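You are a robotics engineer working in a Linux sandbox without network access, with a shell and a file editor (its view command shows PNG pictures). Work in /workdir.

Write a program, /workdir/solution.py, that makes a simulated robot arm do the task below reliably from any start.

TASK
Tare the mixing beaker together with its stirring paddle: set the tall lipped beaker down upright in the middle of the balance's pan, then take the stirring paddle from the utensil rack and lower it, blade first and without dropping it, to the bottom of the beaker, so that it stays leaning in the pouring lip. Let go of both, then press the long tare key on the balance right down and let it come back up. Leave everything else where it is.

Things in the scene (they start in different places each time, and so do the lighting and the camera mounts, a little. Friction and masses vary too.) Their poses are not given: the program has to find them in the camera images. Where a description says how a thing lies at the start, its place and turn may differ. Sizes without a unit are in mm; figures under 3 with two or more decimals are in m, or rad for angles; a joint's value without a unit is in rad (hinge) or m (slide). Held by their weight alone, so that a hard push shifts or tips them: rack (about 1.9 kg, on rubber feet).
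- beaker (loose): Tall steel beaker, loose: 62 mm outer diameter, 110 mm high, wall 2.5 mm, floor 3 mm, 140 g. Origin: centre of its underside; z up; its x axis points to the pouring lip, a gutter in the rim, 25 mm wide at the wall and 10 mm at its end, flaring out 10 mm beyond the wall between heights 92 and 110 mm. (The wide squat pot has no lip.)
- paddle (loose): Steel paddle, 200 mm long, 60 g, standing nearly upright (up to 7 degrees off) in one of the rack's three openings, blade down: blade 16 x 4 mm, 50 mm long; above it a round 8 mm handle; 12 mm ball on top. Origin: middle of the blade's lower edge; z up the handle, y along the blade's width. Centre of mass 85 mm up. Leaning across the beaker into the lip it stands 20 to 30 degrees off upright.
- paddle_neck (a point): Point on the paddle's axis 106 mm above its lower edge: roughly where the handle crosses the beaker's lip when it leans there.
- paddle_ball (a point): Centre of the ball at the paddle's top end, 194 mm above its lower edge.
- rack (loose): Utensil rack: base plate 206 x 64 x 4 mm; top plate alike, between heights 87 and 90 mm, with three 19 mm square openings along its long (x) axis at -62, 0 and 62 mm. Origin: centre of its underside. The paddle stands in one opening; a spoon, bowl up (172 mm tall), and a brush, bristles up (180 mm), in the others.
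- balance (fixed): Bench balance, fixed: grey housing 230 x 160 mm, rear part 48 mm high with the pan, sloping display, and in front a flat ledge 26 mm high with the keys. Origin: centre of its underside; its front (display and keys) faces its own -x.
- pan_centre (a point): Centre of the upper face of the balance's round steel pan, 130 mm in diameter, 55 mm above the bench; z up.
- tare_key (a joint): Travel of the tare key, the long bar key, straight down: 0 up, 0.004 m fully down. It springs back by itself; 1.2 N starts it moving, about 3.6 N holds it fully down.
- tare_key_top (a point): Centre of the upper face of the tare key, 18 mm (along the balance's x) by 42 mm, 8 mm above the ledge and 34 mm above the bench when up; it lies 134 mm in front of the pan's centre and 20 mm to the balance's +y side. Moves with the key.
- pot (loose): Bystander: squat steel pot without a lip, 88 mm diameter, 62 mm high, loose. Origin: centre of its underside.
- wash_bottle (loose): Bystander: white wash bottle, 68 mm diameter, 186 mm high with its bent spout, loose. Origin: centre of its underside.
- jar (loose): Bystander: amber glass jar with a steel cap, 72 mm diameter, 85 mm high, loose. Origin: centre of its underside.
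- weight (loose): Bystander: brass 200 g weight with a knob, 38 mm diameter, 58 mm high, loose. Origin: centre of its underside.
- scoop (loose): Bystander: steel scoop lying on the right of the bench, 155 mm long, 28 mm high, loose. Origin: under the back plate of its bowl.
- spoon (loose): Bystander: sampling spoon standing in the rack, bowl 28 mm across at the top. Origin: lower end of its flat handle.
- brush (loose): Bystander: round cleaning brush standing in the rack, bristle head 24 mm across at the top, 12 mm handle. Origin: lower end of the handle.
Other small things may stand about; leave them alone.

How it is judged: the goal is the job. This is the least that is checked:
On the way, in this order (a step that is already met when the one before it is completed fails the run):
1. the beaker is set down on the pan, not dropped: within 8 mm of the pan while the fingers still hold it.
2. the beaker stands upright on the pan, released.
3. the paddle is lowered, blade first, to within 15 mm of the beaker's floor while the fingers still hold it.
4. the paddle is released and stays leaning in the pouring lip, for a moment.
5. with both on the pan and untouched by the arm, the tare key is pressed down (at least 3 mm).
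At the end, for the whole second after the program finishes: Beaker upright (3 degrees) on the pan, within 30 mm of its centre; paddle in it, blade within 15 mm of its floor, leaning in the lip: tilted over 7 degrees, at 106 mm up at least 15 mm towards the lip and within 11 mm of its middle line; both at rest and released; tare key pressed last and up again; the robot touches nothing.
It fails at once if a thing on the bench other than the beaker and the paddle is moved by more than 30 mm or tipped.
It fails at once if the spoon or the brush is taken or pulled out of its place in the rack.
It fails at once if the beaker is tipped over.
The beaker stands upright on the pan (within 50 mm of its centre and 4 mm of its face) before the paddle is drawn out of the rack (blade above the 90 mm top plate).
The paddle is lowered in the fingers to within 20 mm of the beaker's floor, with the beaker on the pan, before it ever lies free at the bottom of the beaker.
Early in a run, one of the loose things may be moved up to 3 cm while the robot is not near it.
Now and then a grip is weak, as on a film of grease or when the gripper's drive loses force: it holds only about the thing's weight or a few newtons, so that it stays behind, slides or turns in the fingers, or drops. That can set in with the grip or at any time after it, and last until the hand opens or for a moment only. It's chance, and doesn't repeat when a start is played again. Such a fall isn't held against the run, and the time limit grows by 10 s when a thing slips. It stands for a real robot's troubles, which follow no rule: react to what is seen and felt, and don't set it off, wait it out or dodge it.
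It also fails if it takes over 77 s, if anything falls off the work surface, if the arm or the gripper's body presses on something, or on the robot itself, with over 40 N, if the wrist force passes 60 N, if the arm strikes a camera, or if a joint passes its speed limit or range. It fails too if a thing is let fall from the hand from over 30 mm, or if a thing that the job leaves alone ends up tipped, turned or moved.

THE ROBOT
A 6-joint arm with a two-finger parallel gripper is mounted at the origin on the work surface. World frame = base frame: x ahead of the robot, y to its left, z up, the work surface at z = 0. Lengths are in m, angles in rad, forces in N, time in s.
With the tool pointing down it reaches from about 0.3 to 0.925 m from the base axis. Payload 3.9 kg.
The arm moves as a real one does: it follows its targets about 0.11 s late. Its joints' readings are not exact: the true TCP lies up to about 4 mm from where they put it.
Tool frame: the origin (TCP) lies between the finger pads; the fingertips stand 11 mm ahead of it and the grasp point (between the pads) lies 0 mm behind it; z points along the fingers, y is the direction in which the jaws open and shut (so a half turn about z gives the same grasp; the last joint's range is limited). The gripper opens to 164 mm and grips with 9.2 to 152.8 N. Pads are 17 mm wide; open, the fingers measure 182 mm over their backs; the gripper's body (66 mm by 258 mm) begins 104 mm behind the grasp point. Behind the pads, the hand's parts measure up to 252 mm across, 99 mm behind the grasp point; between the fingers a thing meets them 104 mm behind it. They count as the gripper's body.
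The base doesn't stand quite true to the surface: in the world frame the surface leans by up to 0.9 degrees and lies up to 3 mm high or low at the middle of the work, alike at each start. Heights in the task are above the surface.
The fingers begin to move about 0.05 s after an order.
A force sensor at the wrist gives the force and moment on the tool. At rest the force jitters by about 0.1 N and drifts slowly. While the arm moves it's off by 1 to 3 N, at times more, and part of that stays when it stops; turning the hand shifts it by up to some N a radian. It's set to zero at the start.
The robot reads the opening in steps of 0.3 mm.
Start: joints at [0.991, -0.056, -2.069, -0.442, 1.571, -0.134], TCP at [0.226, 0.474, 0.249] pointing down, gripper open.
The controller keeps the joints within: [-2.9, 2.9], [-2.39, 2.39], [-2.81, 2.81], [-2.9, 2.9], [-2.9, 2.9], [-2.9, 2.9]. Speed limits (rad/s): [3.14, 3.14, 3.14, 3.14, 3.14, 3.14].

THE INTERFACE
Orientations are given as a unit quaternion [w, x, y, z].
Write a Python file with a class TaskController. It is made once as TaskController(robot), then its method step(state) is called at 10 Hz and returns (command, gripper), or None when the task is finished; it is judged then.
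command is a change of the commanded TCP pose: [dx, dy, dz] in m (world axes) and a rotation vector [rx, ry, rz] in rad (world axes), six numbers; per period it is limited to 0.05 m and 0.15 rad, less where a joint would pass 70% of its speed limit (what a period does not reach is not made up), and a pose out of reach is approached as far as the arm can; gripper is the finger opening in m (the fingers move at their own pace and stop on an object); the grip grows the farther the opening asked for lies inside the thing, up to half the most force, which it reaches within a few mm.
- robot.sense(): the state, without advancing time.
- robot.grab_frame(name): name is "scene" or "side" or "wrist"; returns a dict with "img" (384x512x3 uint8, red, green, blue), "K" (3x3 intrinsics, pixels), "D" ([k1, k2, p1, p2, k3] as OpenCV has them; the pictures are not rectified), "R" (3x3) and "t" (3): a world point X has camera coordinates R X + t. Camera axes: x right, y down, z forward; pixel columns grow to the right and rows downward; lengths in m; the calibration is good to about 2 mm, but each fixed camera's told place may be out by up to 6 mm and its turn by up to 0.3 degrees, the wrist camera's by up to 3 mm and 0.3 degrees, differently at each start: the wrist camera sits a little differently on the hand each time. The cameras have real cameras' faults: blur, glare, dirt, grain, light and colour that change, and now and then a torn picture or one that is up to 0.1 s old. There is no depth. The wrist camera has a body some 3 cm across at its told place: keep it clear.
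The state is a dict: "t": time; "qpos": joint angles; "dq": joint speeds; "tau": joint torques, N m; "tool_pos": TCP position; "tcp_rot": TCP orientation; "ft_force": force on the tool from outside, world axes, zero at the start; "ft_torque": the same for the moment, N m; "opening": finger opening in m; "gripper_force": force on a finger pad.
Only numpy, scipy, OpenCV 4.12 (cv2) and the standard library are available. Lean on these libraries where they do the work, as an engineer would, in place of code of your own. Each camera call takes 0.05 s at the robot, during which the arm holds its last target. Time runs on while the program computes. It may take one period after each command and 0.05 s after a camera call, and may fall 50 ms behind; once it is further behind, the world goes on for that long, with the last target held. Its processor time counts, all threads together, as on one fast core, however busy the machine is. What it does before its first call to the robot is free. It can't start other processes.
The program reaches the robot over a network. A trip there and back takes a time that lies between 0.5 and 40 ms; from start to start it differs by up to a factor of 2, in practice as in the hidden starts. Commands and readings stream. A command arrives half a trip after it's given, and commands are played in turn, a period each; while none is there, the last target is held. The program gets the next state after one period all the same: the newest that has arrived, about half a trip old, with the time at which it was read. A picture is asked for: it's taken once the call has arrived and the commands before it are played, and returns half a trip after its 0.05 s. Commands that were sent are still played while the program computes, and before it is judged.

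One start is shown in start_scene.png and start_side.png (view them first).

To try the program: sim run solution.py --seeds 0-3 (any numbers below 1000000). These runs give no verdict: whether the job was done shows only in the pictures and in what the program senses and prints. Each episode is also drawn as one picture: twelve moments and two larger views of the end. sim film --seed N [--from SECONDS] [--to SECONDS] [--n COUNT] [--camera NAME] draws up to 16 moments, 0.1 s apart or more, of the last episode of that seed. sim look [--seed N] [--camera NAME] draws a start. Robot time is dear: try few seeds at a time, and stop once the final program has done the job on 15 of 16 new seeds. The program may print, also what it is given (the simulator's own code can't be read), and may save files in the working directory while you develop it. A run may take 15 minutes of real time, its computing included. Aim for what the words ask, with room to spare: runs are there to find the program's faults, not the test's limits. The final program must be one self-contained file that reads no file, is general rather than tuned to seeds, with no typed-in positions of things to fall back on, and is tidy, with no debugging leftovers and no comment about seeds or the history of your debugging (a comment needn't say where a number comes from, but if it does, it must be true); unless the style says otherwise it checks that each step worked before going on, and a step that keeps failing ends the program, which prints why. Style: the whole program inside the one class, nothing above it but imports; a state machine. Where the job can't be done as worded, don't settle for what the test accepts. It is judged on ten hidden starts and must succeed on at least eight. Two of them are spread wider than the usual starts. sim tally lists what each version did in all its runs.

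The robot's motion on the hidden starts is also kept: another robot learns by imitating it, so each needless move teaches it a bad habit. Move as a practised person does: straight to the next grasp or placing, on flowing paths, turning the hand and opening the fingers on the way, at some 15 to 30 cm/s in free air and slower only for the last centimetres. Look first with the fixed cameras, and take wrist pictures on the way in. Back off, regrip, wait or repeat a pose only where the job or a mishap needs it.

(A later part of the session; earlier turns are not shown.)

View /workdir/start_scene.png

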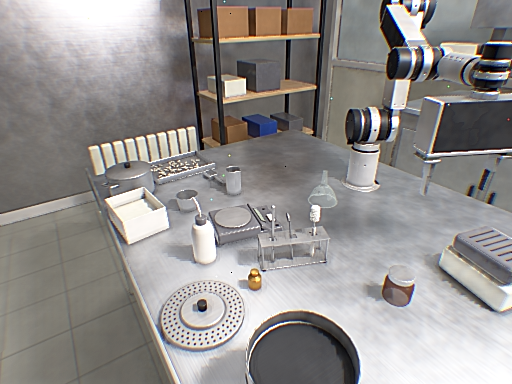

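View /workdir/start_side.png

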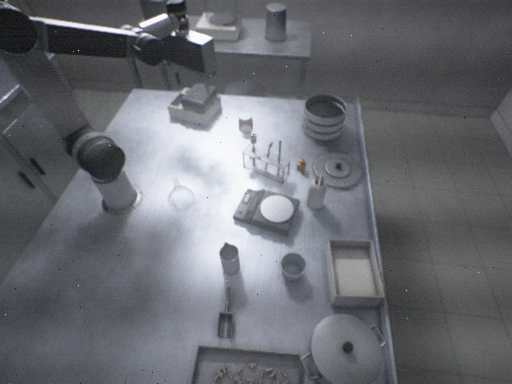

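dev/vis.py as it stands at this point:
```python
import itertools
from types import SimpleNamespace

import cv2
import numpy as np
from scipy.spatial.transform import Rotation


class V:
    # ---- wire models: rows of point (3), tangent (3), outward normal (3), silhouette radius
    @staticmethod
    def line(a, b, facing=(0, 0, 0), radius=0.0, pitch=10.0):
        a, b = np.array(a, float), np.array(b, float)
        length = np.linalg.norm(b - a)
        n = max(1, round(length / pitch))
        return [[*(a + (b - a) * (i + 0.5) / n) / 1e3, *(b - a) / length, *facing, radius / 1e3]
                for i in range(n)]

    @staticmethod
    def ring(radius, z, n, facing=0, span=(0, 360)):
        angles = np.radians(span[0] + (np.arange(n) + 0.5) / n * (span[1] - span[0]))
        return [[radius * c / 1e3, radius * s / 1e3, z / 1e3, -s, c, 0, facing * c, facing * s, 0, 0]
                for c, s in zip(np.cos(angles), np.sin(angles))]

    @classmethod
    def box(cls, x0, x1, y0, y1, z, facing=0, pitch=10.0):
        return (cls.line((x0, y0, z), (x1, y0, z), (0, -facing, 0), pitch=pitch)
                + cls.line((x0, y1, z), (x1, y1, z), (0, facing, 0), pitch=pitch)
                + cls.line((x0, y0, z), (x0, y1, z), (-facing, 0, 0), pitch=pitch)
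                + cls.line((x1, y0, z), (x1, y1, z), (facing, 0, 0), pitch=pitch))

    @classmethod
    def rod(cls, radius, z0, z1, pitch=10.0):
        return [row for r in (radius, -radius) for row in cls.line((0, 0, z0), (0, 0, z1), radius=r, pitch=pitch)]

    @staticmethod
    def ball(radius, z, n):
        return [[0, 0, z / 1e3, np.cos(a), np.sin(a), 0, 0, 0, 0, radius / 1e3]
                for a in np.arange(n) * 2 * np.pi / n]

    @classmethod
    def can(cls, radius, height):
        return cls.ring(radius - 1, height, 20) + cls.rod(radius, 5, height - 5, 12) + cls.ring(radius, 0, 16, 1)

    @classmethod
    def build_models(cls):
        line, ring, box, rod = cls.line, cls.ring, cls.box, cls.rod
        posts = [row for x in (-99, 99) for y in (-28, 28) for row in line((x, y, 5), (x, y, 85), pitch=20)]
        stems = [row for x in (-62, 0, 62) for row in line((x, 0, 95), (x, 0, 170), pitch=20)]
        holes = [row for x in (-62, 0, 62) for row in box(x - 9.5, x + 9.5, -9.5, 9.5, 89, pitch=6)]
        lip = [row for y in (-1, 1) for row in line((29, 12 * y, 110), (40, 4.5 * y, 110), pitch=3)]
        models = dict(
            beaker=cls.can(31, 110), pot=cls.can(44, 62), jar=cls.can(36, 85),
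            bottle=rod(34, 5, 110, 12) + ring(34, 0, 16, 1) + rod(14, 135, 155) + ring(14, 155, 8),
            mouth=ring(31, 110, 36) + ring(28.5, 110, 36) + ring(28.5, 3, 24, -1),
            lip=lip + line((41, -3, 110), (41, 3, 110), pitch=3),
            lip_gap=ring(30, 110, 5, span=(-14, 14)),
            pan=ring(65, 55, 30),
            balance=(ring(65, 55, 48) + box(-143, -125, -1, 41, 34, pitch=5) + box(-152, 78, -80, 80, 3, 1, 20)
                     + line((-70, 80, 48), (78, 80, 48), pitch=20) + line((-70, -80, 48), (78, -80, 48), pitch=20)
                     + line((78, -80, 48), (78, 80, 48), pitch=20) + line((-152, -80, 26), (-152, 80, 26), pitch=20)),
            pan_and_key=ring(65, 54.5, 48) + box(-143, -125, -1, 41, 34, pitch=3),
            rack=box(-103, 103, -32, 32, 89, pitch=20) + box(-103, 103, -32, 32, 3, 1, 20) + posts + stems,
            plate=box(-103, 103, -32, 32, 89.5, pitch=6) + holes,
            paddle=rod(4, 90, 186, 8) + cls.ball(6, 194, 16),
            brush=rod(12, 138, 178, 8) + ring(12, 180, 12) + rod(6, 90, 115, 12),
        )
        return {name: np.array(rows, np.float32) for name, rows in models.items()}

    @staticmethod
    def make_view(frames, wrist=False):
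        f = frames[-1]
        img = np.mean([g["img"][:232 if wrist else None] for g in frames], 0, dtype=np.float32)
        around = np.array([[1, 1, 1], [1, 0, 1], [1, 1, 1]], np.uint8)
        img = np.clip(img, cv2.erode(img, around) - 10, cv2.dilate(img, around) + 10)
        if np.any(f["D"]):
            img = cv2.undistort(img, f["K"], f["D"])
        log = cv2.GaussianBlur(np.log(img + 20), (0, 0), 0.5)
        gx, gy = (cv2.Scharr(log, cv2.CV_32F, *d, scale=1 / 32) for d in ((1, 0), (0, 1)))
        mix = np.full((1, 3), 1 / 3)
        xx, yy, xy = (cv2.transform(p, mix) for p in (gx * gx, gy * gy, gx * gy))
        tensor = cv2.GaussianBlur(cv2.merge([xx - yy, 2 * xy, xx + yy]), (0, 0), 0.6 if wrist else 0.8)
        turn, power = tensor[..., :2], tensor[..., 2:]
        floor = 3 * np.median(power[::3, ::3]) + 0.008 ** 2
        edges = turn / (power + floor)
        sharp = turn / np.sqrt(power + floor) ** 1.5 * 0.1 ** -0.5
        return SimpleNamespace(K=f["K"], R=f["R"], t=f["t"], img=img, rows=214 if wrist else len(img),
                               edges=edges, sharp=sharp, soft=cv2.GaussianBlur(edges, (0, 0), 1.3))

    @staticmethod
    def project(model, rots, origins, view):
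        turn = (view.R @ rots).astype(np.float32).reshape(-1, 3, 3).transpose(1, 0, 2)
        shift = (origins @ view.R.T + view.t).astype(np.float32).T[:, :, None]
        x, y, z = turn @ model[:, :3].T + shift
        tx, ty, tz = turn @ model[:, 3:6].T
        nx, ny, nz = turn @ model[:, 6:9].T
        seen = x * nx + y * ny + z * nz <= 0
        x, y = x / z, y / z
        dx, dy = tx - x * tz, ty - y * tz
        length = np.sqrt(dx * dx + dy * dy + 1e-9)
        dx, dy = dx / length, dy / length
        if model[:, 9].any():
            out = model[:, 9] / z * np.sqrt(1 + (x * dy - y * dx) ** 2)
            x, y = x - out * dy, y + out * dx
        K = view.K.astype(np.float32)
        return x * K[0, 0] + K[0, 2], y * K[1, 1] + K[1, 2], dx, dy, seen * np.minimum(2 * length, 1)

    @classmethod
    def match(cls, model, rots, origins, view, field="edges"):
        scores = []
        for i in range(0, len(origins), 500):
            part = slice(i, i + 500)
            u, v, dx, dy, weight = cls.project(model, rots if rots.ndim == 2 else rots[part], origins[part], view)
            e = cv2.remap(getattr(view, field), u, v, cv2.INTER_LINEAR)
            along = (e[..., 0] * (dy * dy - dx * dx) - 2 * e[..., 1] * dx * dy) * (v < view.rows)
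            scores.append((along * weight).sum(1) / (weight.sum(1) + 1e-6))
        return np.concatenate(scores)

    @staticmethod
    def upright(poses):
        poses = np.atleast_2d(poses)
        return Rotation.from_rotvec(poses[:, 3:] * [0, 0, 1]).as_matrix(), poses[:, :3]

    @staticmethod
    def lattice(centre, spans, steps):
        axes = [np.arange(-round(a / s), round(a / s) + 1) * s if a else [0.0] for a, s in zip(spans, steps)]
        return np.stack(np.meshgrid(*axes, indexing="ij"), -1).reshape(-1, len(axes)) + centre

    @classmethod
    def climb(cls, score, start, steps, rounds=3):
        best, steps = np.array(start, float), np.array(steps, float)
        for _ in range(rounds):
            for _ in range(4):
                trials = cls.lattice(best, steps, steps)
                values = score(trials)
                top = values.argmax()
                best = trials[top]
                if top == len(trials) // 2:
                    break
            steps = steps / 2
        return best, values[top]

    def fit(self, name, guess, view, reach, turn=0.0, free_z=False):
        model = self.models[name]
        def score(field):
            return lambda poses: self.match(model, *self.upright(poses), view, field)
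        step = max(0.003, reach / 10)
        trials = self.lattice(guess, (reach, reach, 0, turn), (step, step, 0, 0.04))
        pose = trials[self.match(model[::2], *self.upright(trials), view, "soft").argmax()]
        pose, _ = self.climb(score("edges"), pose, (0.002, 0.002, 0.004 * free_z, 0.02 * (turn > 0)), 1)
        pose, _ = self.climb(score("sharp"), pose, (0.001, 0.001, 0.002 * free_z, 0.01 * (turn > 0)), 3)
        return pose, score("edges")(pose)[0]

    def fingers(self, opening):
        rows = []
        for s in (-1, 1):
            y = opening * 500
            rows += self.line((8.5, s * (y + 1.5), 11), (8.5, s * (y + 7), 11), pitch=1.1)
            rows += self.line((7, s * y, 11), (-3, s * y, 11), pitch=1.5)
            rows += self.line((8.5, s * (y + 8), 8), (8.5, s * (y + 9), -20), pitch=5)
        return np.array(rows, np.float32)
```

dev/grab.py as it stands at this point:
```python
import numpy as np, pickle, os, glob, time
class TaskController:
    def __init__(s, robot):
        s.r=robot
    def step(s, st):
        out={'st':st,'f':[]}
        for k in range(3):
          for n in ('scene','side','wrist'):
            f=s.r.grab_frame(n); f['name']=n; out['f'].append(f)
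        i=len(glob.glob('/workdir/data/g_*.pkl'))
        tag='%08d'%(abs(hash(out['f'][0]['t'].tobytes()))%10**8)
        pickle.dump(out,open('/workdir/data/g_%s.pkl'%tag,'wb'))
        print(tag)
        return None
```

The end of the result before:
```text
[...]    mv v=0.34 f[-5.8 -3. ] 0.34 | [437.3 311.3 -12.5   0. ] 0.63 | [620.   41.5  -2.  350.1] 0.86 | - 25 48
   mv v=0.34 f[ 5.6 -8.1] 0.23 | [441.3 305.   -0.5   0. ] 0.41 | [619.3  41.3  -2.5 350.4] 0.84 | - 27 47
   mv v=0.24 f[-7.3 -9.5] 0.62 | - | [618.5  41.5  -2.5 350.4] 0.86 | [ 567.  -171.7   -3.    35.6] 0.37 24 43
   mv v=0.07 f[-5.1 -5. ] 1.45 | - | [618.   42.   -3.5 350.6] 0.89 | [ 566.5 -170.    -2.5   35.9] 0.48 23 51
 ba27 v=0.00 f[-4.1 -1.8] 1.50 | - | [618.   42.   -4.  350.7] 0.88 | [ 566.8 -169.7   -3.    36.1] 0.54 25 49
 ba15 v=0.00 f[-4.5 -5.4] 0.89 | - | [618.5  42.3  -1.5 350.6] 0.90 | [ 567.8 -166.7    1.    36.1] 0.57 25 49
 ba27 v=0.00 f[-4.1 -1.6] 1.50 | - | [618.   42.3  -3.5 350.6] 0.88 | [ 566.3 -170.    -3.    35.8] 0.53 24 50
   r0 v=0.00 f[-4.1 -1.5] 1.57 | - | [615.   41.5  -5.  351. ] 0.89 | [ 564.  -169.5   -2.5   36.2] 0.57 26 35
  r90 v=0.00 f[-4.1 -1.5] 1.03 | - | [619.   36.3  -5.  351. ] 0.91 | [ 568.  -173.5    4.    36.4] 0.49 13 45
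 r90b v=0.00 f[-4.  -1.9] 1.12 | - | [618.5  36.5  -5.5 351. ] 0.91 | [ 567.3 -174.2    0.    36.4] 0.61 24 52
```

```bash
cd /workdir; cat > dev/t3.py <<'E'
import sys; sys.path.insert(0,'dev')
from vis import *
import pickle,time
from scipy.ndimage import maximum_filter
np.set_printoptions(precision=2,suppress=True,linewidth=150)
v=V(); v.models=M=V.build_models()
res=pickle.load(open('data/coarse.pk','rb'))
def area(step):
    g=v.lattice([.56,0,0,0],(.3,.54,0,0),(step,step,0,0)); r=np.hypot(g[:,0],g[:,1]); return g[(r>.32)&(r<.88)]
def cands(name,views,spots,yaws,k):
    m=M[name]
    S=np.array([sum(v.match(m,Rotation.from_euler('z',a).as_matrix(),spots[:,:3],w,'soft') for w in views) for a in yaws])
    spots=spots.copy(); spots[:,3]=np.array(yaws)[S.argmax(0)]; S=S.max(0); out=[]
    for _ in range(k):
        p=spots[S.argmax()]; S[np.hypot(*(spots-p)[:,:2].T)<.025]=-9
        T=v.lattice(p,(.008,.008,0,.105*(len(yaws)>1)),(.002,.002,0,.035))
        ss=[v.match(m,*v.upright(T),w).reshape(9,9,-1) for w in views]
        tot=np.mean([.7*maximum_filter(s,(5,5,1))+.3*s for s in ss],0).ravel()
        out.append((tot.max(),name,T[tot.argmax()]))
    return out
for s in range(24):
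    f=pickle.load(open(f'data/s{s:03d}.pkl','rb'))['f']; t0=time.time()
    views=[v.make_view(f[0:6:3]),v.make_view(f[1:6:3])]
    c=sorted(sum([cands(n,views,area(.008),[0],4) for n in('beaker','jar','pot','bottle')],[]),key=lambda c:-c[0])
    got={}
    for q,n,p in c:
        if n not in got and all(np.hypot(*(p-g[1])[:2])>.06 for g in got.values()): got[n]=(q,p)
    b=got['beaker'][1]; ok=np.hypot(*(b[:2]-res[s][0][1:3]))<.01
    rival=max([q for q,n,p in c if n=='beaker' and all(np.hypot(*(p-g[1])[:2])>.06 for g in got.values())]+[0])
    atj=[(round(q,2),n) for q,n,p in c if np.hypot(*(p-got['jar'][1])[:2])<.04 and n=='beaker']
    atb=[(round(q,2),n) for q,n,p in c if np.hypot(*(p-b)[:2])<.04 and n!='beaker']
    t1=time.time()
    sp=area(.011)
    for n,(q,p) in got.items(): sp=sp[np.hypot(*(sp-p)[:,:2].T)>.075]
    sp=sp[np.hypot(*(sp[:,:2]-res[s][1][1:3]).T)>.12]
    r=sorted(cands('rack',views,sp,np.radians(np.arange(-90,90,9)),6),key=lambda c:-c[0])
    rr=max([q for q,n,p in r if np.hypot(*(p-r[0][2])[:2])>.07]+[0])
    # lip
    ys=np.radians(np.arange(0,360,6)); L=[]
    for w in views:
        p,_=v.fit('beaker',b,w,.009); T=np.tile(p,(60,1)); T[:,3]=ys
        L.append(v.match(M['lip'],*v.upright(T),w)-.5*v.match(M['lip_gap'],*v.upright(T),w))
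    print(s,ok,' '.join('%s %.2f %s'%(n,q,p[:2]) for n,(q,p) in sorted(got.items())),'rv %.2f'%rival,[float(a) for a,_ in atj],[float(a) for a,_ in atb],'| rack %.2f/%.2f'%(r[0][0],rr),r[0][2][[0,1,3]],'lip',[int(l.argmax()*6) for l in L+[L[0]+L[1]]],'%.1f %.1f'%(t1-t0,time.time()-t1))
E
OMP_NUM_THREADS=1 python3 dev/t3.py
```

```text
0 True beaker 0.68 [0.61 0.21] bottle 0.53 [0.83 0.06] jar 0.66 [0.55 0.52] pot 0.67 [ 0.76 -0.21] rv 0.00 [0.3499999940395355] [0.46000000834465027, 0.3700000047683716] | rack 0.38/0.25 [ 0.42 -0.27  0.24] lip [114, 114, 114] 0.3 0.6
1 True beaker 0.53 [0.53 0.36] bottle 0.56 [0.81 0.04] jar 0.54 [0.59 0.48] pot 0.69 [ 0.76 -0.27] rv 0.00 [] [] | rack 0.40/0.31 [ 0.59 -0.24  0.44] lip [270, 270, 270] 0.3 0.5
2 True beaker 0.77 [0.56 0.3 ] bottle 0.71 [0.81 0.  ] jar 0.57 [0.54 0.5 ] pot 0.66 [ 0.78 -0.23] rv 0.00 [] [0.47999998927116394] | rack 0.39/0.34 [ 0.57 -0.3   0.12] lip [12, 18, 18] 0.3 0.7
3 True beaker 0.71 [0.47 0.2 ] bottle 0.74 [ 0.79 -0.  ] jar 0.63 [0.57 0.47] pot 0.55 [ 0.72 -0.21] rv 0.00 [] [] | rack 0.43/0.42 [ 0.45 -0.4  -0.19] lip [72, 72, 72] 0.2 0.5
4 True beaker 0.74 [0.48 0.34] bottle 0.56 [0.79 0.06] jar 0.64 [0.56 0.48] pot 0.53 [ 0.76 -0.13] rv 0.00 [0.28999999165534973] [0.44999998807907104, 0.3400000035762787] | rack 0.38/0.24 [ 0.63 -0.28  0.16] lip [192, 192, 192] 0.3 0.6
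Traceback (most recent call last):
  File "/workdir/dev/t3.py", line 30, in <module>
    atj=[(round(q,2),n) for q,n,p in c if np.hypot(*(p-got['jar'][1])[:2])<.04 and n=='beaker']
                                                       ~~~^^^^^^^
KeyError: 'jar'
```

```bash
cd /workdir; sed -i "s/got\['jar'\]\[1\]/got.get('jar',(0,np.zeros(4)))[1]/; s/\[float(a) for/['%.2f'%a for/g" dev/t3.py; OMP_NUM_THREADS=1 python3 dev/t3.py | tail -19
```

```text
5 True beaker 0.60 [ 0.56 -0.36] bottle 0.56 [0.84 0.02] pot 0.63 [ 0.7 -0.2] rv 0.00 [] ['0.44', '0.39'] | rack 0.29/0.25 [ 0.43  0.39 -0.19] lip [66, 24, 24] 0.4 1.0
6 True beaker 0.64 [ 0.5  -0.38] bottle 0.55 [0.84 0.06] jar 0.65 [0.61 0.46] pot 0.57 [ 0.75 -0.18] rv 0.00 ['0.38'] ['0.44', '0.38'] | rack 0.43/0.27 [ 0.49  0.29 -0.09] lip [354, 336, 342] 0.4 1.0
7 True beaker 0.63 [0.51 0.22] bottle 0.56 [0.84 0.06] jar 0.69 [0.43 0.52] pot 0.59 [ 0.74 -0.22] rv 0.00 [] ['0.37', '0.34'] | rack 0.42/0.23 [ 0.54 -0.26  0.38] lip [234, 234, 234] 0.5 0.9
8 True beaker 0.70 [ 0.45 -0.3 ] bottle 0.67 [0.79 0.03] jar 0.47 [0.49 0.48] pot 0.68 [ 0.72 -0.26] rv 0.00 [] ['0.50', '0.49'] | rack 0.47/0.23 [ 0.58  0.21 -0.09] lip [240, 300, 300] 0.3 0.7
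9 True beaker 0.77 [ 0.38 -0.23] bottle 0.54 [0.84 0.02] jar 0.50 [0.52 0.46] pot 0.55 [ 0.76 -0.19] rv 0.00 [] ['0.58', '0.54'] | rack 0.39/0.30 [0.59 0.26 0.28] lip [270, 270, 270] 0.3 0.7
10 True beaker 0.66 [0.44 0.33] bottle 0.52 [ 0.83 -0.  ] jar 0.60 [0.53 0.5 ] pot 0.65 [ 0.71 -0.21] rv 0.00 ['0.34'] [] | rack 0.44/0.27 [ 0.56 -0.17  0.63] lip [126, 132, 126] 0.3 0.9
11 True beaker 0.45 [ 0.53 -0.23] bottle 0.59 [0.79 0.02] jar 0.60 [0.61 0.46] pot 0.62 [ 0.77 -0.22] rv 0.00 ['0.35'] [] | rack 0.44/0.24 [ 0.4   0.21 -0.28] lip [204, 210, 210] 0.3 0.8
12 True beaker 0.62 [0.44 0.2 ] bottle 0.62 [0.84 0.05] jar 0.52 [0.41 0.54] pot 0.59 [ 0.75 -0.08] rv 0.00 [] ['0.41'] | rack 0.50/0.34 [ 0.64 -0.27  0.07] lip [168, 318, 324] 0.3 1.1
13 True beaker 0.68 [0.57 0.42] bottle 0.71 [ 0.76 -0.01] jar 0.53 [0.55 0.53] pot 0.64 [ 0.73 -0.22] rv 0.00 [] ['0.49', '0.46'] | rack 0.46/0.31 [ 0.45 -0.23 -0.4 ] lip [66, 90, 66] 0.5 1.2
14 True beaker 0.60 [ 0.42 -0.19] bottle 0.56 [0.81 0.1 ] jar 0.45 [0.55 0.52] pot 0.59 [ 0.75 -0.19] rv 0.00 [] ['0.47'] | rack 0.36/0.26 [ 0.58  0.23 -0.12] lip [78, 198, 192] 0.5 1.2
15 True beaker 0.63 [ 0.58 -0.23] bottle 0.58 [0.85 0.01] jar 0.50 [0.48 0.49] pot 0.60 [ 0.76 -0.17] rv 0.00 [] ['0.42'] | rack 0.37/0.25 [ 0.61  0.23 -0.07] lip [78, 66, 72] 0.5 1.2
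16 True beaker 0.67 [0.57 0.26] bottle 0.70 [ 0.82 -0.05] jar 0.60 [0.55 0.53] pot 0.66 [ 0.76 -0.26] rv 0.00 [] ['0.48'] | rack 0.41/0.31 [ 0.42 -0.22  0.  ] lip [156, 174, 168] 0.5 1.3
17 True beaker 0.70 [ 0.42 -0.25] bottle 0.54 [0.85 0.05] jar 0.61 [0.52 0.45] pot 0.63 [ 0.73 -0.22] rv 0.00 [] ['0.45', '0.44'] | rack 0.44/0.26 [0.5  0.33 0.28] lip [60, 60, 60] 0.5 1.2
18 True beaker 0.74 [ 0.39 -0.39] bottle 0.60 [0.85 0.03] pot 0.59 [ 0.76 -0.18] rv 0.00 [] ['0.57', '0.52'] | rack 0.37/0.28 [0.48 0.41 0.52] lip [240, 162, 162] 0.5 1.2
19 True beaker 0.66 [ 0.54 -0.27] bottle 0.77 [0.78 0.04] jar 0.76 [0.59 0.51] pot 0.80 [ 0.75 -0.22] rv 0.00 [] ['0.53'] | rack 0.52/0.34 [ 0.51  0.21 -0.47] lip [348, 342, 342] 0.5 1.2
20 True beaker 0.72 [ 0.47 -0.41] bottle 0.63 [ 0.83 -0.01] jar 0.52 [0.5  0.49] pot 0.66 [ 0.74 -0.26] rv 0.00 [] ['0.50', '0.49'] | rack 0.48/0.24 [0.6  0.18 0.12] lip [162, 174, 174] 0.5 1.2
21 True beaker 0.65 [ 0.65 -0.23] bottle 0.48 [0.79 0.06] jar 0.41 [0.53 0.46] pot 0.57 [ 0.77 -0.25] rv 0.00 [] ['0.45', '0.44', '0.37'] | rack 0.31/0.20 [0.53 0.28 0.  ] lip [282, 276, 276] 0.5 1.2
22 True beaker 0.67 [ 0.5  -0.17] bottle 0.67 [0.81 0.04] pot 0.66 [ 0.73 -0.23] rv 0.00 [] ['0.48', '0.44'] | rack 0.37/0.30 [0.49 0.42 0.66] lip [222, 6, 6] 0.5 1.2
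23 True beaker 0.66 [0.49 0.28] bottle 0.57 [0.81 0.07] jar 0.67 [0.57 0.47] pot 0.64 [ 0.76 -0.24] rv 0.00 [] ['0.39', '0.35'] | rack 0.51/0.24 [ 0.45 -0.32  0.09] lip [270, 264, 270] 0.5 1.2
```

```bash
cd /workdir; cat > dev/ctl.py <<'E'
    # ------------------------------------------------------------------ looking
    def look(self, name, count=1):
        return self.make_view([self.robot.grab_frame(name) for _ in range(count)])

    def look_wrist(self):
        view = self.make_view([self.robot.grab_frame("wrist")], True)
        opening = self.robot.sense()["opening"]
        if self.mount is None:
            self.mount = (view.R @ self.tool_rot(), view.R @ self.now["tool_pos"] + view.t)
        turn, tcp = self.mount
        if opening > 0.03 and abs(opening - self.now["opening"]) < 0.001:
            hand = SimpleNamespace(**{**vars(view), "R": turn, "t": tcp, "rows": 230})
            self.mount_votes += self.match(self.fingers(opening), np.eye(3), self.mount_shifts, hand, "sharp")
        view.t = view.t + turn @ (self.mount_shifts[self.mount_votes.argmax()] + self.TIP_BIAS)
        return view

    def bench_spots(self, step, avoid=()):
        spots = self.lattice([0.56, 0, 0, 0], (0.3, 0.54, 0, 0), (step, step, 0, 0))
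        reach = np.hypot(spots[:, 0], spots[:, 1])
        keep = (reach > 0.31) & (reach < 0.88)
        for pose, radius in avoid:
            keep &= self.apart(spots, pose) > radius
        return spots[keep]

    @staticmethod
    def apart(a, b):
        return np.linalg.norm(a[..., :2] - b[..., :2], axis=-1)

    def candidates(self, name, views, spots, yaws=(0.0,), count=4):
        model, found = self.models[name], []
        turns = Rotation.from_euler("z", yaws).as_matrix()
        table = np.array([sum(self.match(model, turn, spots[:, :3], v, "soft") for v in views) for turn in turns])
        spots, values = np.c_[spots[:, :3], np.array(yaws)[table.argmax(0)]], table.max(0)
        for _ in range(count):
            spot = spots[values.argmax()]
            values[self.apart(spots, spot) < 0.025] = -np.inf
            trials = self.lattice(spot, (0.008, 0.008, 0, 0.105 * (len(yaws) > 1)), (0.002, 0.002, 0, 0.035))
            each = [self.match(model, *self.upright(trials), v).reshape(9, 9, -1) for v in views]
            each = np.array([0.7 * maximum_filter(s, (5, 5, 1)) + 0.3 * s for s in each]).reshape(len(views), -1)
            total = 0.5 * each.mean(0) + 0.5 * np.sort(each, 0)[-2:][0]
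            found.append((total.max(), name, trials[total.argmax()]))
        return sorted(found, key=lambda c: -c[0])

    def find_cans(self, views):
        spots, cans = self.bench_spots(0.008), {}
        found = [c for name in ("beaker", "jar", "pot", "bottle") for c in self.candidates(name, views, spots)]
        for score, name, pose in sorted(found, key=lambda c: -c[0]):
            if score > 0.25 and name not in cans and all(self.apart(pose, p) > 0.06 for p in cans.values()):
                cans[name] = pose
        return cans

    def find_racks(self, views):
        avoid = [(pose, 0.075) for pose in self.cans.values()] + [(self.balance, 0.12)]
        return self.candidates("rack", views, self.bench_spots(0.011, avoid), np.radians(np.arange(-90, 90, 9)), 6)

    def lip_votes(self, pose, view):
        trials = np.c_[np.tile(pose[:3], (len(self.LIP_YAWS), 1)), self.LIP_YAWS]
        lip, gap = (self.match(self.models[m], *self.upright(trials), view) for m in ("lip", "lip_gap"))
        return lip - 0.5 * gap

    def see_beaker(self, view, reach=0.036):
        pose, score = self.fit("mouth", self.beaker, view, reach)
        self.note("beaker", pose, score)
        if score < 0.4:
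            return False
        if self.apart(pose, self.beaker) > 0.014:
            self.lips *= 0.3
        votes = self.lip_votes(pose, view)
        self.lips += 2 * votes
        self.beaker = np.r_[pose[:3], self.LIP_YAWS[self.lips.argmax()]]
        self.note("lip", np.degrees(self.LIP_YAWS[votes.argmax()]), votes.max(), np.degrees(self.beaker[3]))
        return True

    def see_balance(self, view, name="pan_and_key"):
        pose, score = self.fit(name, self.balance, view, 0.012, 0.04, True)
        self.note("balance", pose, score)
        if score > 0.55:
            self.balance = pose
        return score > 0.55

    @staticmethod
    def leaning(trials):
        axes = trials[:, 3:] - trials[:, :3]
        axes /= np.linalg.norm(axes, axis=1, keepdims=True)
        turn = np.cross([0, 0, 1], axes)
        turn *= (np.arccos(axes[:, 2]) / np.maximum(np.linalg.norm(turn, axis=1), 1e-9))[:, None]
        return Rotation.from_rotvec(turn).as_matrix(), axes

    def in_rack(self, rack, slot, leans):
        """leans: offsets from the opening's centre at the top plate (2) and at the ball (2), rack axes"""
        leans = np.atleast_2d(leans)
        turn = Rotation.from_euler("z", rack[3]).as_matrix()
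        ones = np.ones((len(leans), 1))
        neck = (np.c_[leans[:, :2], 0.0885 * ones] + [slot, 0, 0]) @ turn.T + rack[:3]
        ball = (np.c_[leans[:, 2:], 0.1975 * ones] + [slot, 0, 0]) @ turn.T + rack[:3]
        rots, axes = self.leaning(np.c_[neck, ball])
        return rots, ball - 0.194 * axes

    def see_rack(self, view, reach):
        pose, score = self.fit("plate", self.rack, view, reach, 0.08, True)
        self.note("rack", pose, score)
        if score < 0.3:
            return False
        self.rack = pose
        self.rack_views.append((view, pose, 1.0))
        return True

    def paddle_score(self, slot, leans, field, name="paddle"):
        return sum(weight * self.match(self.models[name], *self.in_rack(rack, slot, leans), view, field)
                   for view, rack, weight in self.rack_views) / sum(v[2] for v in self.rack_views)

    def find_slot(self):
        balls = self.lattice([0, 0], (0.018, 0.018), (0.002, 0.002))
        leans = np.c_[np.clip(0.4 * balls, -0.0055, 0.0055), balls]
        paddle = np.array([self.paddle_score(slot, leans, "edges") for slot in self.SLOTS])
        brush = np.array([self.paddle_score(slot, leans[::3], "edges", "brush").max() for slot in self.SLOTS])
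        _, i = max((paddle[i].max() + brush[j], i) for i, j in itertools.permutations(range(3), 2))
        self.slot, self.lean = self.SLOTS[i], leans[paddle[i].argmax()]
        self.note("slot", self.slot, paddle.max(1), brush, self.lean * 1e3)

    def fit_lean(self):
        def score(leans):
            outside = np.maximum(np.abs(leans[:, :2]) - 0.0055, 0).sum(1)
            return self.paddle_score(self.slot, leans, "sharp") - 100 * outside
        self.lean, _ = self.climb(score, self.lean, (0.002, 0.002, 0.001, 0.001))
        quality = self.paddle_score(self.slot, self.lean, "edges")[0]
        self.note("lean", self.lean * 1e3, quality)
        rots, foot = self.in_rack(self.rack, self.slot, self.lean)
        return foot[0], rots[0, :, 2], quality

    # ------------------------------------------------------------------ moving
    def tool_rot(self):
        return Rotation.from_quat(self.now["tcp_rot"], scalar_first=True).as_matrix()

    @staticmethod
    def attitude(pose):
        return Rotation.from_rotvec([pose[3], pose[4], 0]) * Rotation.from_euler("xz", [np.pi, pose[5]])

    def along(self, foot, axis, height, yaw):
        tilt = np.cross([0, 0, 1], axis)
        tilt *= np.arccos(axis[2]) / max(np.linalg.norm(tilt), 1e-9)
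        return np.r_[foot + height * axis, tilt[:2], yaw]

    @staticmethod
    def above(place, z, yaw):
        return np.array([place[0], place[1], z, 0, 0, yaw])

    @staticmethod
    def wrap(angle):
        return (angle + np.pi) % (2 * np.pi) - np.pi

    def travel(self, poses, speeds, until=None):
        knots = np.vstack([self.goal, *poses])
        degree = min(len(knots) - 1, 2)
        grid = np.r_[[0] * degree, np.linspace(0, 1, len(knots) - degree + 1), [1] * degree]
        path = BSpline(grid, knots, degree)(np.linspace(0, 1, 100))
        moves = np.diff(path, axis=0)
        lengths = np.linalg.norm(moves[:, :3], axis=1)
        done = np.cumsum(lengths)
        cruise, arrive = speeds
        pace = np.minimum(cruise, np.sqrt(arrive ** 2 + 2 * self.BRAKING * (done[-1] - done)))
        times = np.r_[0, np.cumsum(np.maximum(lengths / pace, np.linalg.norm(moves[:, 3:], axis=1) / self.TURN_RATE))]
        ticks = max(1, int(np.ceil(times[-1] / self.PERIOD - 0.1)))
        for t in np.arange(1, ticks + 1) / ticks * times[-1]:
            self.goal = np.array([np.interp(t, times, column) for column in path.T])
            yield
            if until and until():
                return True
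        return False

    def pause(self, ticks, until=None):
        for _ in range(ticks):
            yield
            if until and until():
                return True
        return False

    def halt(self, position):
        self.goal = np.r_[position, self.sent[3:]]
        self.recent.extend([self.goal] * self.recent.maxlen)

    def grip(self, width):
        self.jaws = width - self.SQUEEZE
        last = np.inf
        for _ in range(15):
            yield
            opening = self.now["opening"]
            if abs(opening - last) < 0.0005 and (self.now["gripper_force"] > 1 or opening < width - 0.002):
                break
            last = opening
        self.note("grip", opening * 1e3, self.now["gripper_force"])
        return abs(opening - width) < 0.002

    def push_down(self, depth, limit, speed):
        forces = [self.now["ft_force"][2]]
        def felt():
            forces.append(self.now["ft_force"][2])
            return len(forces) > 3 and forces[-1] - np.median(forces[:-1]) > limit
        return (yield from self.travel([self.goal - [0, 0, depth, 0, 0, 0]], (speed, speed), felt))

    # ------------------------------------------------------------------ states
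    def survey(self):
        views = [self.look("scene", 2), self.look("side", 2)]
        self.look_wrist()
        pans = self.candidates("pan", views, self.bench_spots(0.008), count=3)
        spots = np.array([pose for _, _, pose in pans])
        score, _, self.balance = self.candidates("balance", views, spots, np.radians(np.arange(-180, 180, 6)), 1)[0]
        self.cans = self.find_cans(views)
        self.beaker = self.cans["beaker"]
        self.lips = sum(self.lip_votes(self.fit("beaker", self.beaker, v, 0.009)[0], v) for v in views)
        self.beaker[3] = self.LIP_YAWS[self.lips.argmax()]
        self.racks = self.find_racks(views)
        self.rack = self.racks[0][2]
        self.fixed = views
        self.note("survey", self.balance, self.beaker, self.rack)
        yield
        return "take_beaker"

    def beaker_yaws(self, start):
        """(grasp yaw, set-down yaw)"""
        outward = np.arctan2(self.balance[1], self.balance[0])
        bearing = np.arctan2(self.beaker[1], self.beaker[0])
        grasp, place = (a.ravel() for a in np.meshgrid(bearing + np.radians(np.arange(-140, 141, 4)),
                                                       outward + np.radians(np.arange(-140, 141, 4))))
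        lip_in_hand = self.beaker[3] - grasp
        lip_on_pan = self.wrap(place + lip_in_hand - self.balance[3])
        cost = (np.abs(grasp - start) + np.abs(place - grasp) + np.abs(place - self.rack[3])
                + 20 * np.maximum(np.abs(np.sin(lip_in_hand)) - np.sin(np.radians(30)), 0)
                + 20 * np.maximum(np.abs(np.cos(lip_on_pan)) - np.sin(np.radians(20)), 0))
        return grasp[cost.argmin()], place[cost.argmin()]

    def take_beaker(self):
        self.jaws = 0.1
        yaw, _ = self.beaker_yaws(self.goal[5])
        high = self.above(self.beaker, 0.29, yaw)
        yield from self.travel([high, self.above(self.beaker, 0.215, yaw)], (self.FAST, 0.15))
        view = self.look_wrist()
        self.see_beaker(view)
        self.see_balance(view)
        yaw, _ = self.beaker_yaws(self.goal[5])
        yield from self.travel([self.above(self.beaker, 0.16, yaw), self.above(self.beaker, 0.135, yaw)], (0.15, 0.08))
        self.see_beaker(self.look_wrist())
        yield from self.travel([self.above(self.beaker, 0.125, yaw), self.above(self.beaker, self.BEAKER_HOLD, yaw)], (0.12, 0.05))
        self.jaws = 0.075
        yield from self.pause(1)
        yield from self.grip(0.062)
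        return "place_beaker"

    def place_beaker(self):
        start = self.goal.copy()
        _, yaw = self.beaker_yaws(start[5])
        seat = self.BEAKER_HOLD + self.PAN_TOP
        lift = start[2] + 0.1
        over = self.above(self.balance, lift, yaw)
        near = over + (self.above(start, lift, start[5]) - over) * 0.04 / self.apart(start, over)
        yield from self.travel([self.above(start, lift, start[5]), near], (self.FAST, 0.15))
        self.see_balance(self.look_wrist(), "balance")
        yield from self.travel([self.above(self.balance, lift, yaw), self.above(self.balance, seat + 0.008, yaw)], (0.15, 0.03))
        touched = yield from self.push_down(0.022, 4, 0.015)
        self.note("set down", touched, self.now["tool_pos"][2] - seat)
        self.halt(self.now["tool_pos"])
        self.beaker = np.r_[self.goal[:2], self.now["tool_pos"][2] - self.BEAKER_HOLD, self.beaker[3] + yaw - start[5]]
        self.lips = 2 * np.cos(self.LIP_YAWS - self.beaker[3])
        self.jaws = 0.1
        yield from self.pause(10, lambda: self.now["opening"] > 0.07)
        yield from self.travel([self.above(self.goal, 0.26, yaw)], (self.FAST, self.FAST))
        self.see_beaker(self.look_wrist(), 0.015)
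        return "take_paddle"

    def take_paddle(self):
        self.jaws = 0.044
        self.rack_views = [(v, self.fit("rack", self.rack, v, 0.009, 0.04)[0], 0.5) for v in self.fixed]
        self.find_slot()
        yaw = self.rack[3]
        slot = self.rack[:2] + self.slot * np.array([np.cos(yaw), np.sin(yaw)])
        over = self.above(slot, 0.275, yaw)
        near = over + (self.above(self.goal, 0.275, yaw) - over) * 0.05 / self.apart(self.goal, over)
        yield from self.travel([near], (self.FAST, 0.18))
        self.see_rack(self.look_wrist(), 0.036)
        self.find_slot()
        foot, axis, _ = self.fit_lean()
        yield from self.travel([self.along(foot, axis, 0.26, yaw), self.along(foot, axis, 0.215, yaw)], (0.18, 0.05))
        self.see_rack(self.look_wrist(), 0.009)
        foot, axis, _ = self.fit_lean()
        yield from self.travel([self.along(foot, axis, 0.2, yaw), self.along(foot, axis, self.PADDLE_HOLD, yaw)], (0.12, 0.05))
        self.jaws = 0.026
        yield from self.pause(2)
        self.see_rack(self.look_wrist(), 0.009)
        yield from self.grip(0.008)
        return "draw_paddle"

    def draw_paddle(self):
        yaw = self.goal[5]
        slot = self.rack[:2] + self.slot * np.array([np.cos(self.rack[3]), np.sin(self.rack[3])])
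        z = self.goal[2]
        base = self.now["ft_force"][2]
        snagged = lambda: self.now["ft_force"][2] - base < -6
        yield from self.travel([self.above(slot, z + 0.018, yaw), self.above(slot, z + 0.025, yaw)], (0.06, 0.04))
        if (yield from self.travel([self.above(slot, z + 0.05, yaw)], (0.04, 0.04), snagged)):
            self.note("SNAG")
            self.halt(self.now["tool_pos"] - [0, 0, .003])
            yield from self.pause(5)
            return None
        yield from self.travel([self.above(slot, z + 0.1, yaw)], (0.15, 0.15))
        return "lean_paddle"

    def lean_paddle(self):
        lip = np.array([np.cos(self.beaker[3]), np.sin(self.beaker[3]), 0])
        axis = np.sin(self.LEAN) * lip + [0, 0, np.cos(self.LEAN)]
        yaw = self.goal[5] + self.wrap(2 * (self.beaker[3] + np.pi / 2 - self.goal[5])) / 2
        floor = self.beaker[:3] + [0, 0, 0.003]
        up = np.array([0, 0, 1.0])
        hold = self.PADDLE_HOLD
        top = floor[2] + 0.145 + hold
        yield from self.travel([self.above(self.goal, top, self.goal[5]),
                                self.along(floor + 0.15 * up, axis, hold, yaw),
                                self.along(floor + 0.09 * up - 0.004 * lip, axis, hold, yaw)], (self.FAST, 0.12))
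        yield from self.travel([self.along(floor + 0.04 * up - 0.014 * lip, axis, hold, yaw),
                                self.along(floor + 0.009 * up - 0.016 * lip, axis, hold, yaw)], (0.12, 0.03))
        touched = yield from self.push_down(0.022, 3, 0.015)
        self.note("paddle down", touched, self.now["tool_pos"][2] - floor[2] - hold * axis[2])
        self.halt(self.now["tool_pos"])
        self.jaws = 0.05
        yield from self.pause(10, lambda: self.now["opening"] > 0.03)
        yield from self.travel([self.goal + np.r_[0.07 * axis, 0, 0, 0]], (0.2, 0.2))
        return "press_key"

    def press_key(self):
        def key():
            return self.balance[:3] + Rotation.from_euler("z", self.balance[3]).apply([-0.134, 0.02, 0.034])
        yaw = self.balance[3]
        self.jaws = 0.0
        yield from self.travel([self.above(key(), self.goal[2], yaw), self.above(key(), 0.13, yaw)], (self.FAST, 0.15))
        self.see_balance(self.look_wrist())
        z = key()[2] + 0.011
        yield from self.travel([self.above(key(), z + 0.03, yaw), self.above(key(), z + 0.004, yaw)], (0.15, 0.03))
        touched = yield from self.push_down(0.02, 7, 0.015)
        self.note("key", touched, self.now["tool_pos"][2] - z)
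        self.halt(self.now["tool_pos"])
        yield from self.travel([self.above(key(), z + 0.06, yaw)], (0.15, 0.1))
        yield from self.pause(3)
        return None

    PERIOD = 0.1
    FAST = 0.28
    BRAKING = 0.5
    TURN_RATE = 1.2
    SQUEEZE = 0.004
    BEAKER_HOLD = 0.085
    PADDLE_HOLD = 0.160
    PAN_TOP = 0.055
    LEAN = np.radians(23)
    SLOTS = (-0.062, 0.0, 0.062)
    LIP_YAWS = np.radians(np.arange(-180, 180, 2))
    TIP_BIAS = np.array([0.0012, -0.0005, 0])

    def __init__(self, robot):
        self.robot = robot
        self.models = self.build_models()
        self.mount = None
        self.mount_shifts = self.lattice([-0.001, 0, 0], (0.006, 0.006, 0), (0.0003, 0.0003, 0))
        self.mount_votes = -np.linalg.norm(self.mount_shifts, axis=1)
        self.state, self.action = "survey", None
        self.sent = None

    def note(self, *a): pass

    def step(self, state):
        self.now = state
        if self.sent is None:
            x_axis = self.tool_rot()[:, 0]
            self.sent = self.goal = np.r_[state["tool_pos"], 0, 0, np.arctan2(x_axis[1], x_axis[0])]
            self.recent = deque([self.goal] * 3, 3)
            self.jaws = state["opening"]
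        while self.state:
            self.action = self.action or getattr(self, self.state)()
            try:
                next(self.action)
                break
            except StopIteration as end:
                self.state, self.action = end.value, None
        if not self.state:
            return None
        self.recent.append(self.goal)
        target = np.mean(self.recent, 0)
        command = np.r_[target[:3] - self.sent[:3], (self.attitude(target) * self.attitude(self.sent).inv()).as_rotvec()]
        self.sent = target
        return command, self.jaws
E
cat > dev/logtail.py <<'E'

import pickle as _pk, time as _time
_Base = TaskController
class _Rob:
    def __init__(s, r, o): s.r=r; s.o=o
    def sense(s): return s.r.sense()
    def grab_frame(s, n):
        f=s.r.grab_frame(n); s.o._fr.append(dict(f,name=n,st=s.o.now,state=s.o.state)); return f
class TaskController(_Base):
    def __init__(s, robot):
        s._fr=[]; s._log=[]; s._notes=[]; s._last=None; s._real=robot
        super().__init__(_Rob(robot,s))
    def note(s,*a):
        with np.printoptions(precision=4,suppress=True):
            s._notes.append('%5.1f '%s.now['t']+' '.join('%.4g'%x if isinstance(x,(float,np.floating)) else str(x) for x in a))
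    def step(s, st):
        try: out=super().step(st)
        except Exception:
            import traceback; traceback.print_exc(); out=None
        if s.state!=s._last: s.note('==',s.state); s._last=s.state
        s._log.append(dict(st,sent=s.sent.copy(),jaws=s.jaws,state=s.state))
        if out is None or st['t']>76:
            for n in ('scene','side','wrist'): s.robot.grab_frame(n)
            tag='%08d'%(int(abs(s._fr[0]['t'][0])*1e8)%10**8)
            s.note('mount',s.mount_shifts[s.mount_votes.argmax()]*1e3)
            _pk.dump(dict(log=s._log,fr=s._fr,notes=s._notes),open('/workdir/data/run_%s.pkl'%tag,'wb'))
            print('TAG',tag); return None
        return out
E
cat > dev/go.py <<'E'
import subprocess,sys,re,os,pickle
src=open('/workdir/solution.py').read()
extra=open(sys.argv[2]).read() if len(sys.argv)>2 else ''
open('/workdir/dev/logged.py','w').write(src+extra+open('/workdir/dev/logtail.py').read())
out=subprocess.run(['sim','run','dev/logged.py','--seeds',sys.argv[1]],capture_output=True,text=True,cwd='/workdir')
t=out.stdout+out.stderr
for blk in re.split(r'(?m)^(?=seed \d+:)',t):
    print(re.sub(r'\(forces smoothed.*?limit\)','',blk).rstrip())
    m=re.match(r'seed (\d+):.*?TAG (\d+)',blk,re.S)
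    if m:
        p=f'/workdir/data/r{m[1]}.pkl'; os.rename(f'/workdir/data/run_{m[2]}.pkl',p)
        if not os.environ.get('Q'): print('\n'.join('      '+n for n in pickle.load(open(p,'rb'))['notes']))
E
cat > dev/trace.py <<'E'
import pickle,sys,numpy as np
np.set_printoptions(precision=1,suppress=True,linewidth=170,floatmode='fixed')
d=pickle.load(open(f'/workdir/data/r{sys.argv[1]}.pkl','rb'))
for l in d['log']:
    if float(sys.argv[2])<=l['t']<=float(sys.argv[3]): print('%.2f %-12s'%(l['t'],l['state']),l['tool_pos']*1e3,(l['sent'][:3]-l['tool_pos'])*1e3,'F',l['ft_force'],'M',l['ft_torque']*100,'o %.1f/%.1f g %.1f'%(l['opening']*1e3,l['jaws']*1e3,l['gripper_force']))
E
python3 - <<'E'
v=open('dev/vis.py').read().replace('class V:','class TaskController:').replace('from types','from collections import deque\nfrom types').replace('from scipy.spatial','from scipy.interpolate import BSpline\nfrom scipy.ndimage import maximum_filter\nfrom scipy.spatial')
open('solution.py','w').write(v+'\n'+open('dev/ctl.py').read())
E
python3 dev/go.py 8-9
```

```text

seed 8: ran (21.42 s, 0.28 s of it while the program computed)
  peaks : {'wrist_N': 59.44, 'joint_speed': 0.45}
  printed:
    TAG 48561728
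        0.0 survey [0.57   0.036  0.     0.2094] [ 0.45  -0.296  0.    -1.117] [ 0.58    0.213   0.     -0.0871]
        0.0 == survey
        0.7 == take_beaker
        3.7 beaker [ 0.4701 -0.287   0.     -1.117 ] 0.6839
        3.7 lip -58 0.0456 -58
        3.7 balance [ 0.5705  0.0408 -0.0035  0.1619] 0.7419
        4.3 beaker [ 0.4696 -0.2868  0.     -1.0123] 0.688
        4.3 lip -48 0.05278 -58
        5.4 grip 61.75 76.15
        5.4 == place_beaker
        6.7 balance [ 0.5703  0.042  -0.005   0.1519] 0.7758
        8.1 set down True 0.001126
        8.8 beaker [ 0.5713  0.0399  0.0561 -1.6494] 0.5866
        8.8 lip -174 0.04417 -94
        8.8 slot 0 [0.3435 0.4153 0.1199] [0.5414 0.1643 0.1758] [-1.6  2.4 -4.   6. ]
        8.8 == take_paddle
        9.8 rack [ 0.5779  0.2187  0.005  -0.0746] 0.3672
        9.8 slot 0 [0.1665 0.3539 0.2558] [0.2699 0.1652 0.2114] [-0.8  0.  -2.   0. ]
        9.8 lean [-2.8   5.5  -1.75  0.5 ] 0.3824
       10.5 rack [ 0.5776  0.2197  0.0075 -0.0771] 0.3033
       10.5 lean [-4.8   3.5  -1.25  1.  ] 0.4442
       11.2 rack [ 0.5776  0.2202  0.003  -0.0821] 0.306
       11.7 grip 8.032 57.35
       11.7 == draw_paddle
       13.3 == lean_paddle
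       15.7 paddle down True 0.009147
       16.4 == press_key
       17.4 balance [ 0.571   0.0418 -0.      0.1569] 0.8115
       19.1 key True -0.005975
       19.9 == None
       19.9 mount [-2.8 -0.6  0. ]
seed 9: ran (21.32 s, 0.38 s of it while the program computed)
  peaks : {'wrist_N': 33.1, 'joint_speed': 0.38}
  printed:
    TAG 50446536
seed 8 drawn, picture: /workdir/pics/film_29_8.png
seed 9 drawn, picture: /workdir/pics/film_29_9.png
2 run
        0.0 survey [ 0.696  -0.004   0.      0.1397] [ 0.378  -0.226   0.     -1.5708] [0.588  0.262  0.     0.2792]
        0.0 == survey
        0.8 == take_beaker
        3.5 beaker [ 0.4015 -0.2239  0.     -1.5708] 0.7429
        3.5 lip -74 0.2767 -74
        3.5 balance [ 0.699  -0.0088  0.0055  0.1547] 0.7293
        4.1 beaker [ 0.4017 -0.2234  0.     -1.2915] 0.6571
        4.1 lip -68 0.04891 -74
        5.2 grip 61.49 76.35
        5.2 == place_beaker
        6.6 balance [ 0.7018 -0.008  -0.0005  0.1497] 0.77
        7.7 set down True 0.00459
        8.4 beaker [ 0.7022 -0.0075  0.0596 -1.7029] 0.6013
        8.4 lip -174 0.07228 -98
        8.4 slot 0 [0.2389 0.5602 0.2924] [0.123  0.3256 0.4152] [-2.4 -0.8 -6.  -2. ]
        8.4 == take_paddle
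        9.4 rack [0.5905 0.2555 0.003  0.3217] 0.2917
        9.4 slot 0 [0.2389 0.5602 0.2924] [0.123  0.3256 0.4152] [-2.4 -0.8 -6.  -2. ]
        9.4 lean [-4.9  -0.8  -6.5  -1.25] 0.5599
       10.1 rack [0.5908 0.2585 0.0065 0.2842] 0.3577
       10.1 lean [-4.4  -0.3  -2.75  1.25] 0.6389
       10.8 rack [0.5908 0.259  0.0015 0.2942] 0.2727
       11.3 grip 7.781 76.4
       11.3 == draw_paddle
       12.9 == lean_paddle
       15.7 paddle down True 0.007989
       16.4 == press_key
       17.4 balance [ 0.7035 -0.0075  0.0015  0.1472] 0.7863
       19.0 key True -0.004834
       19.8 == None
       19.8 mount [-2.5  1.8  0. ]
```

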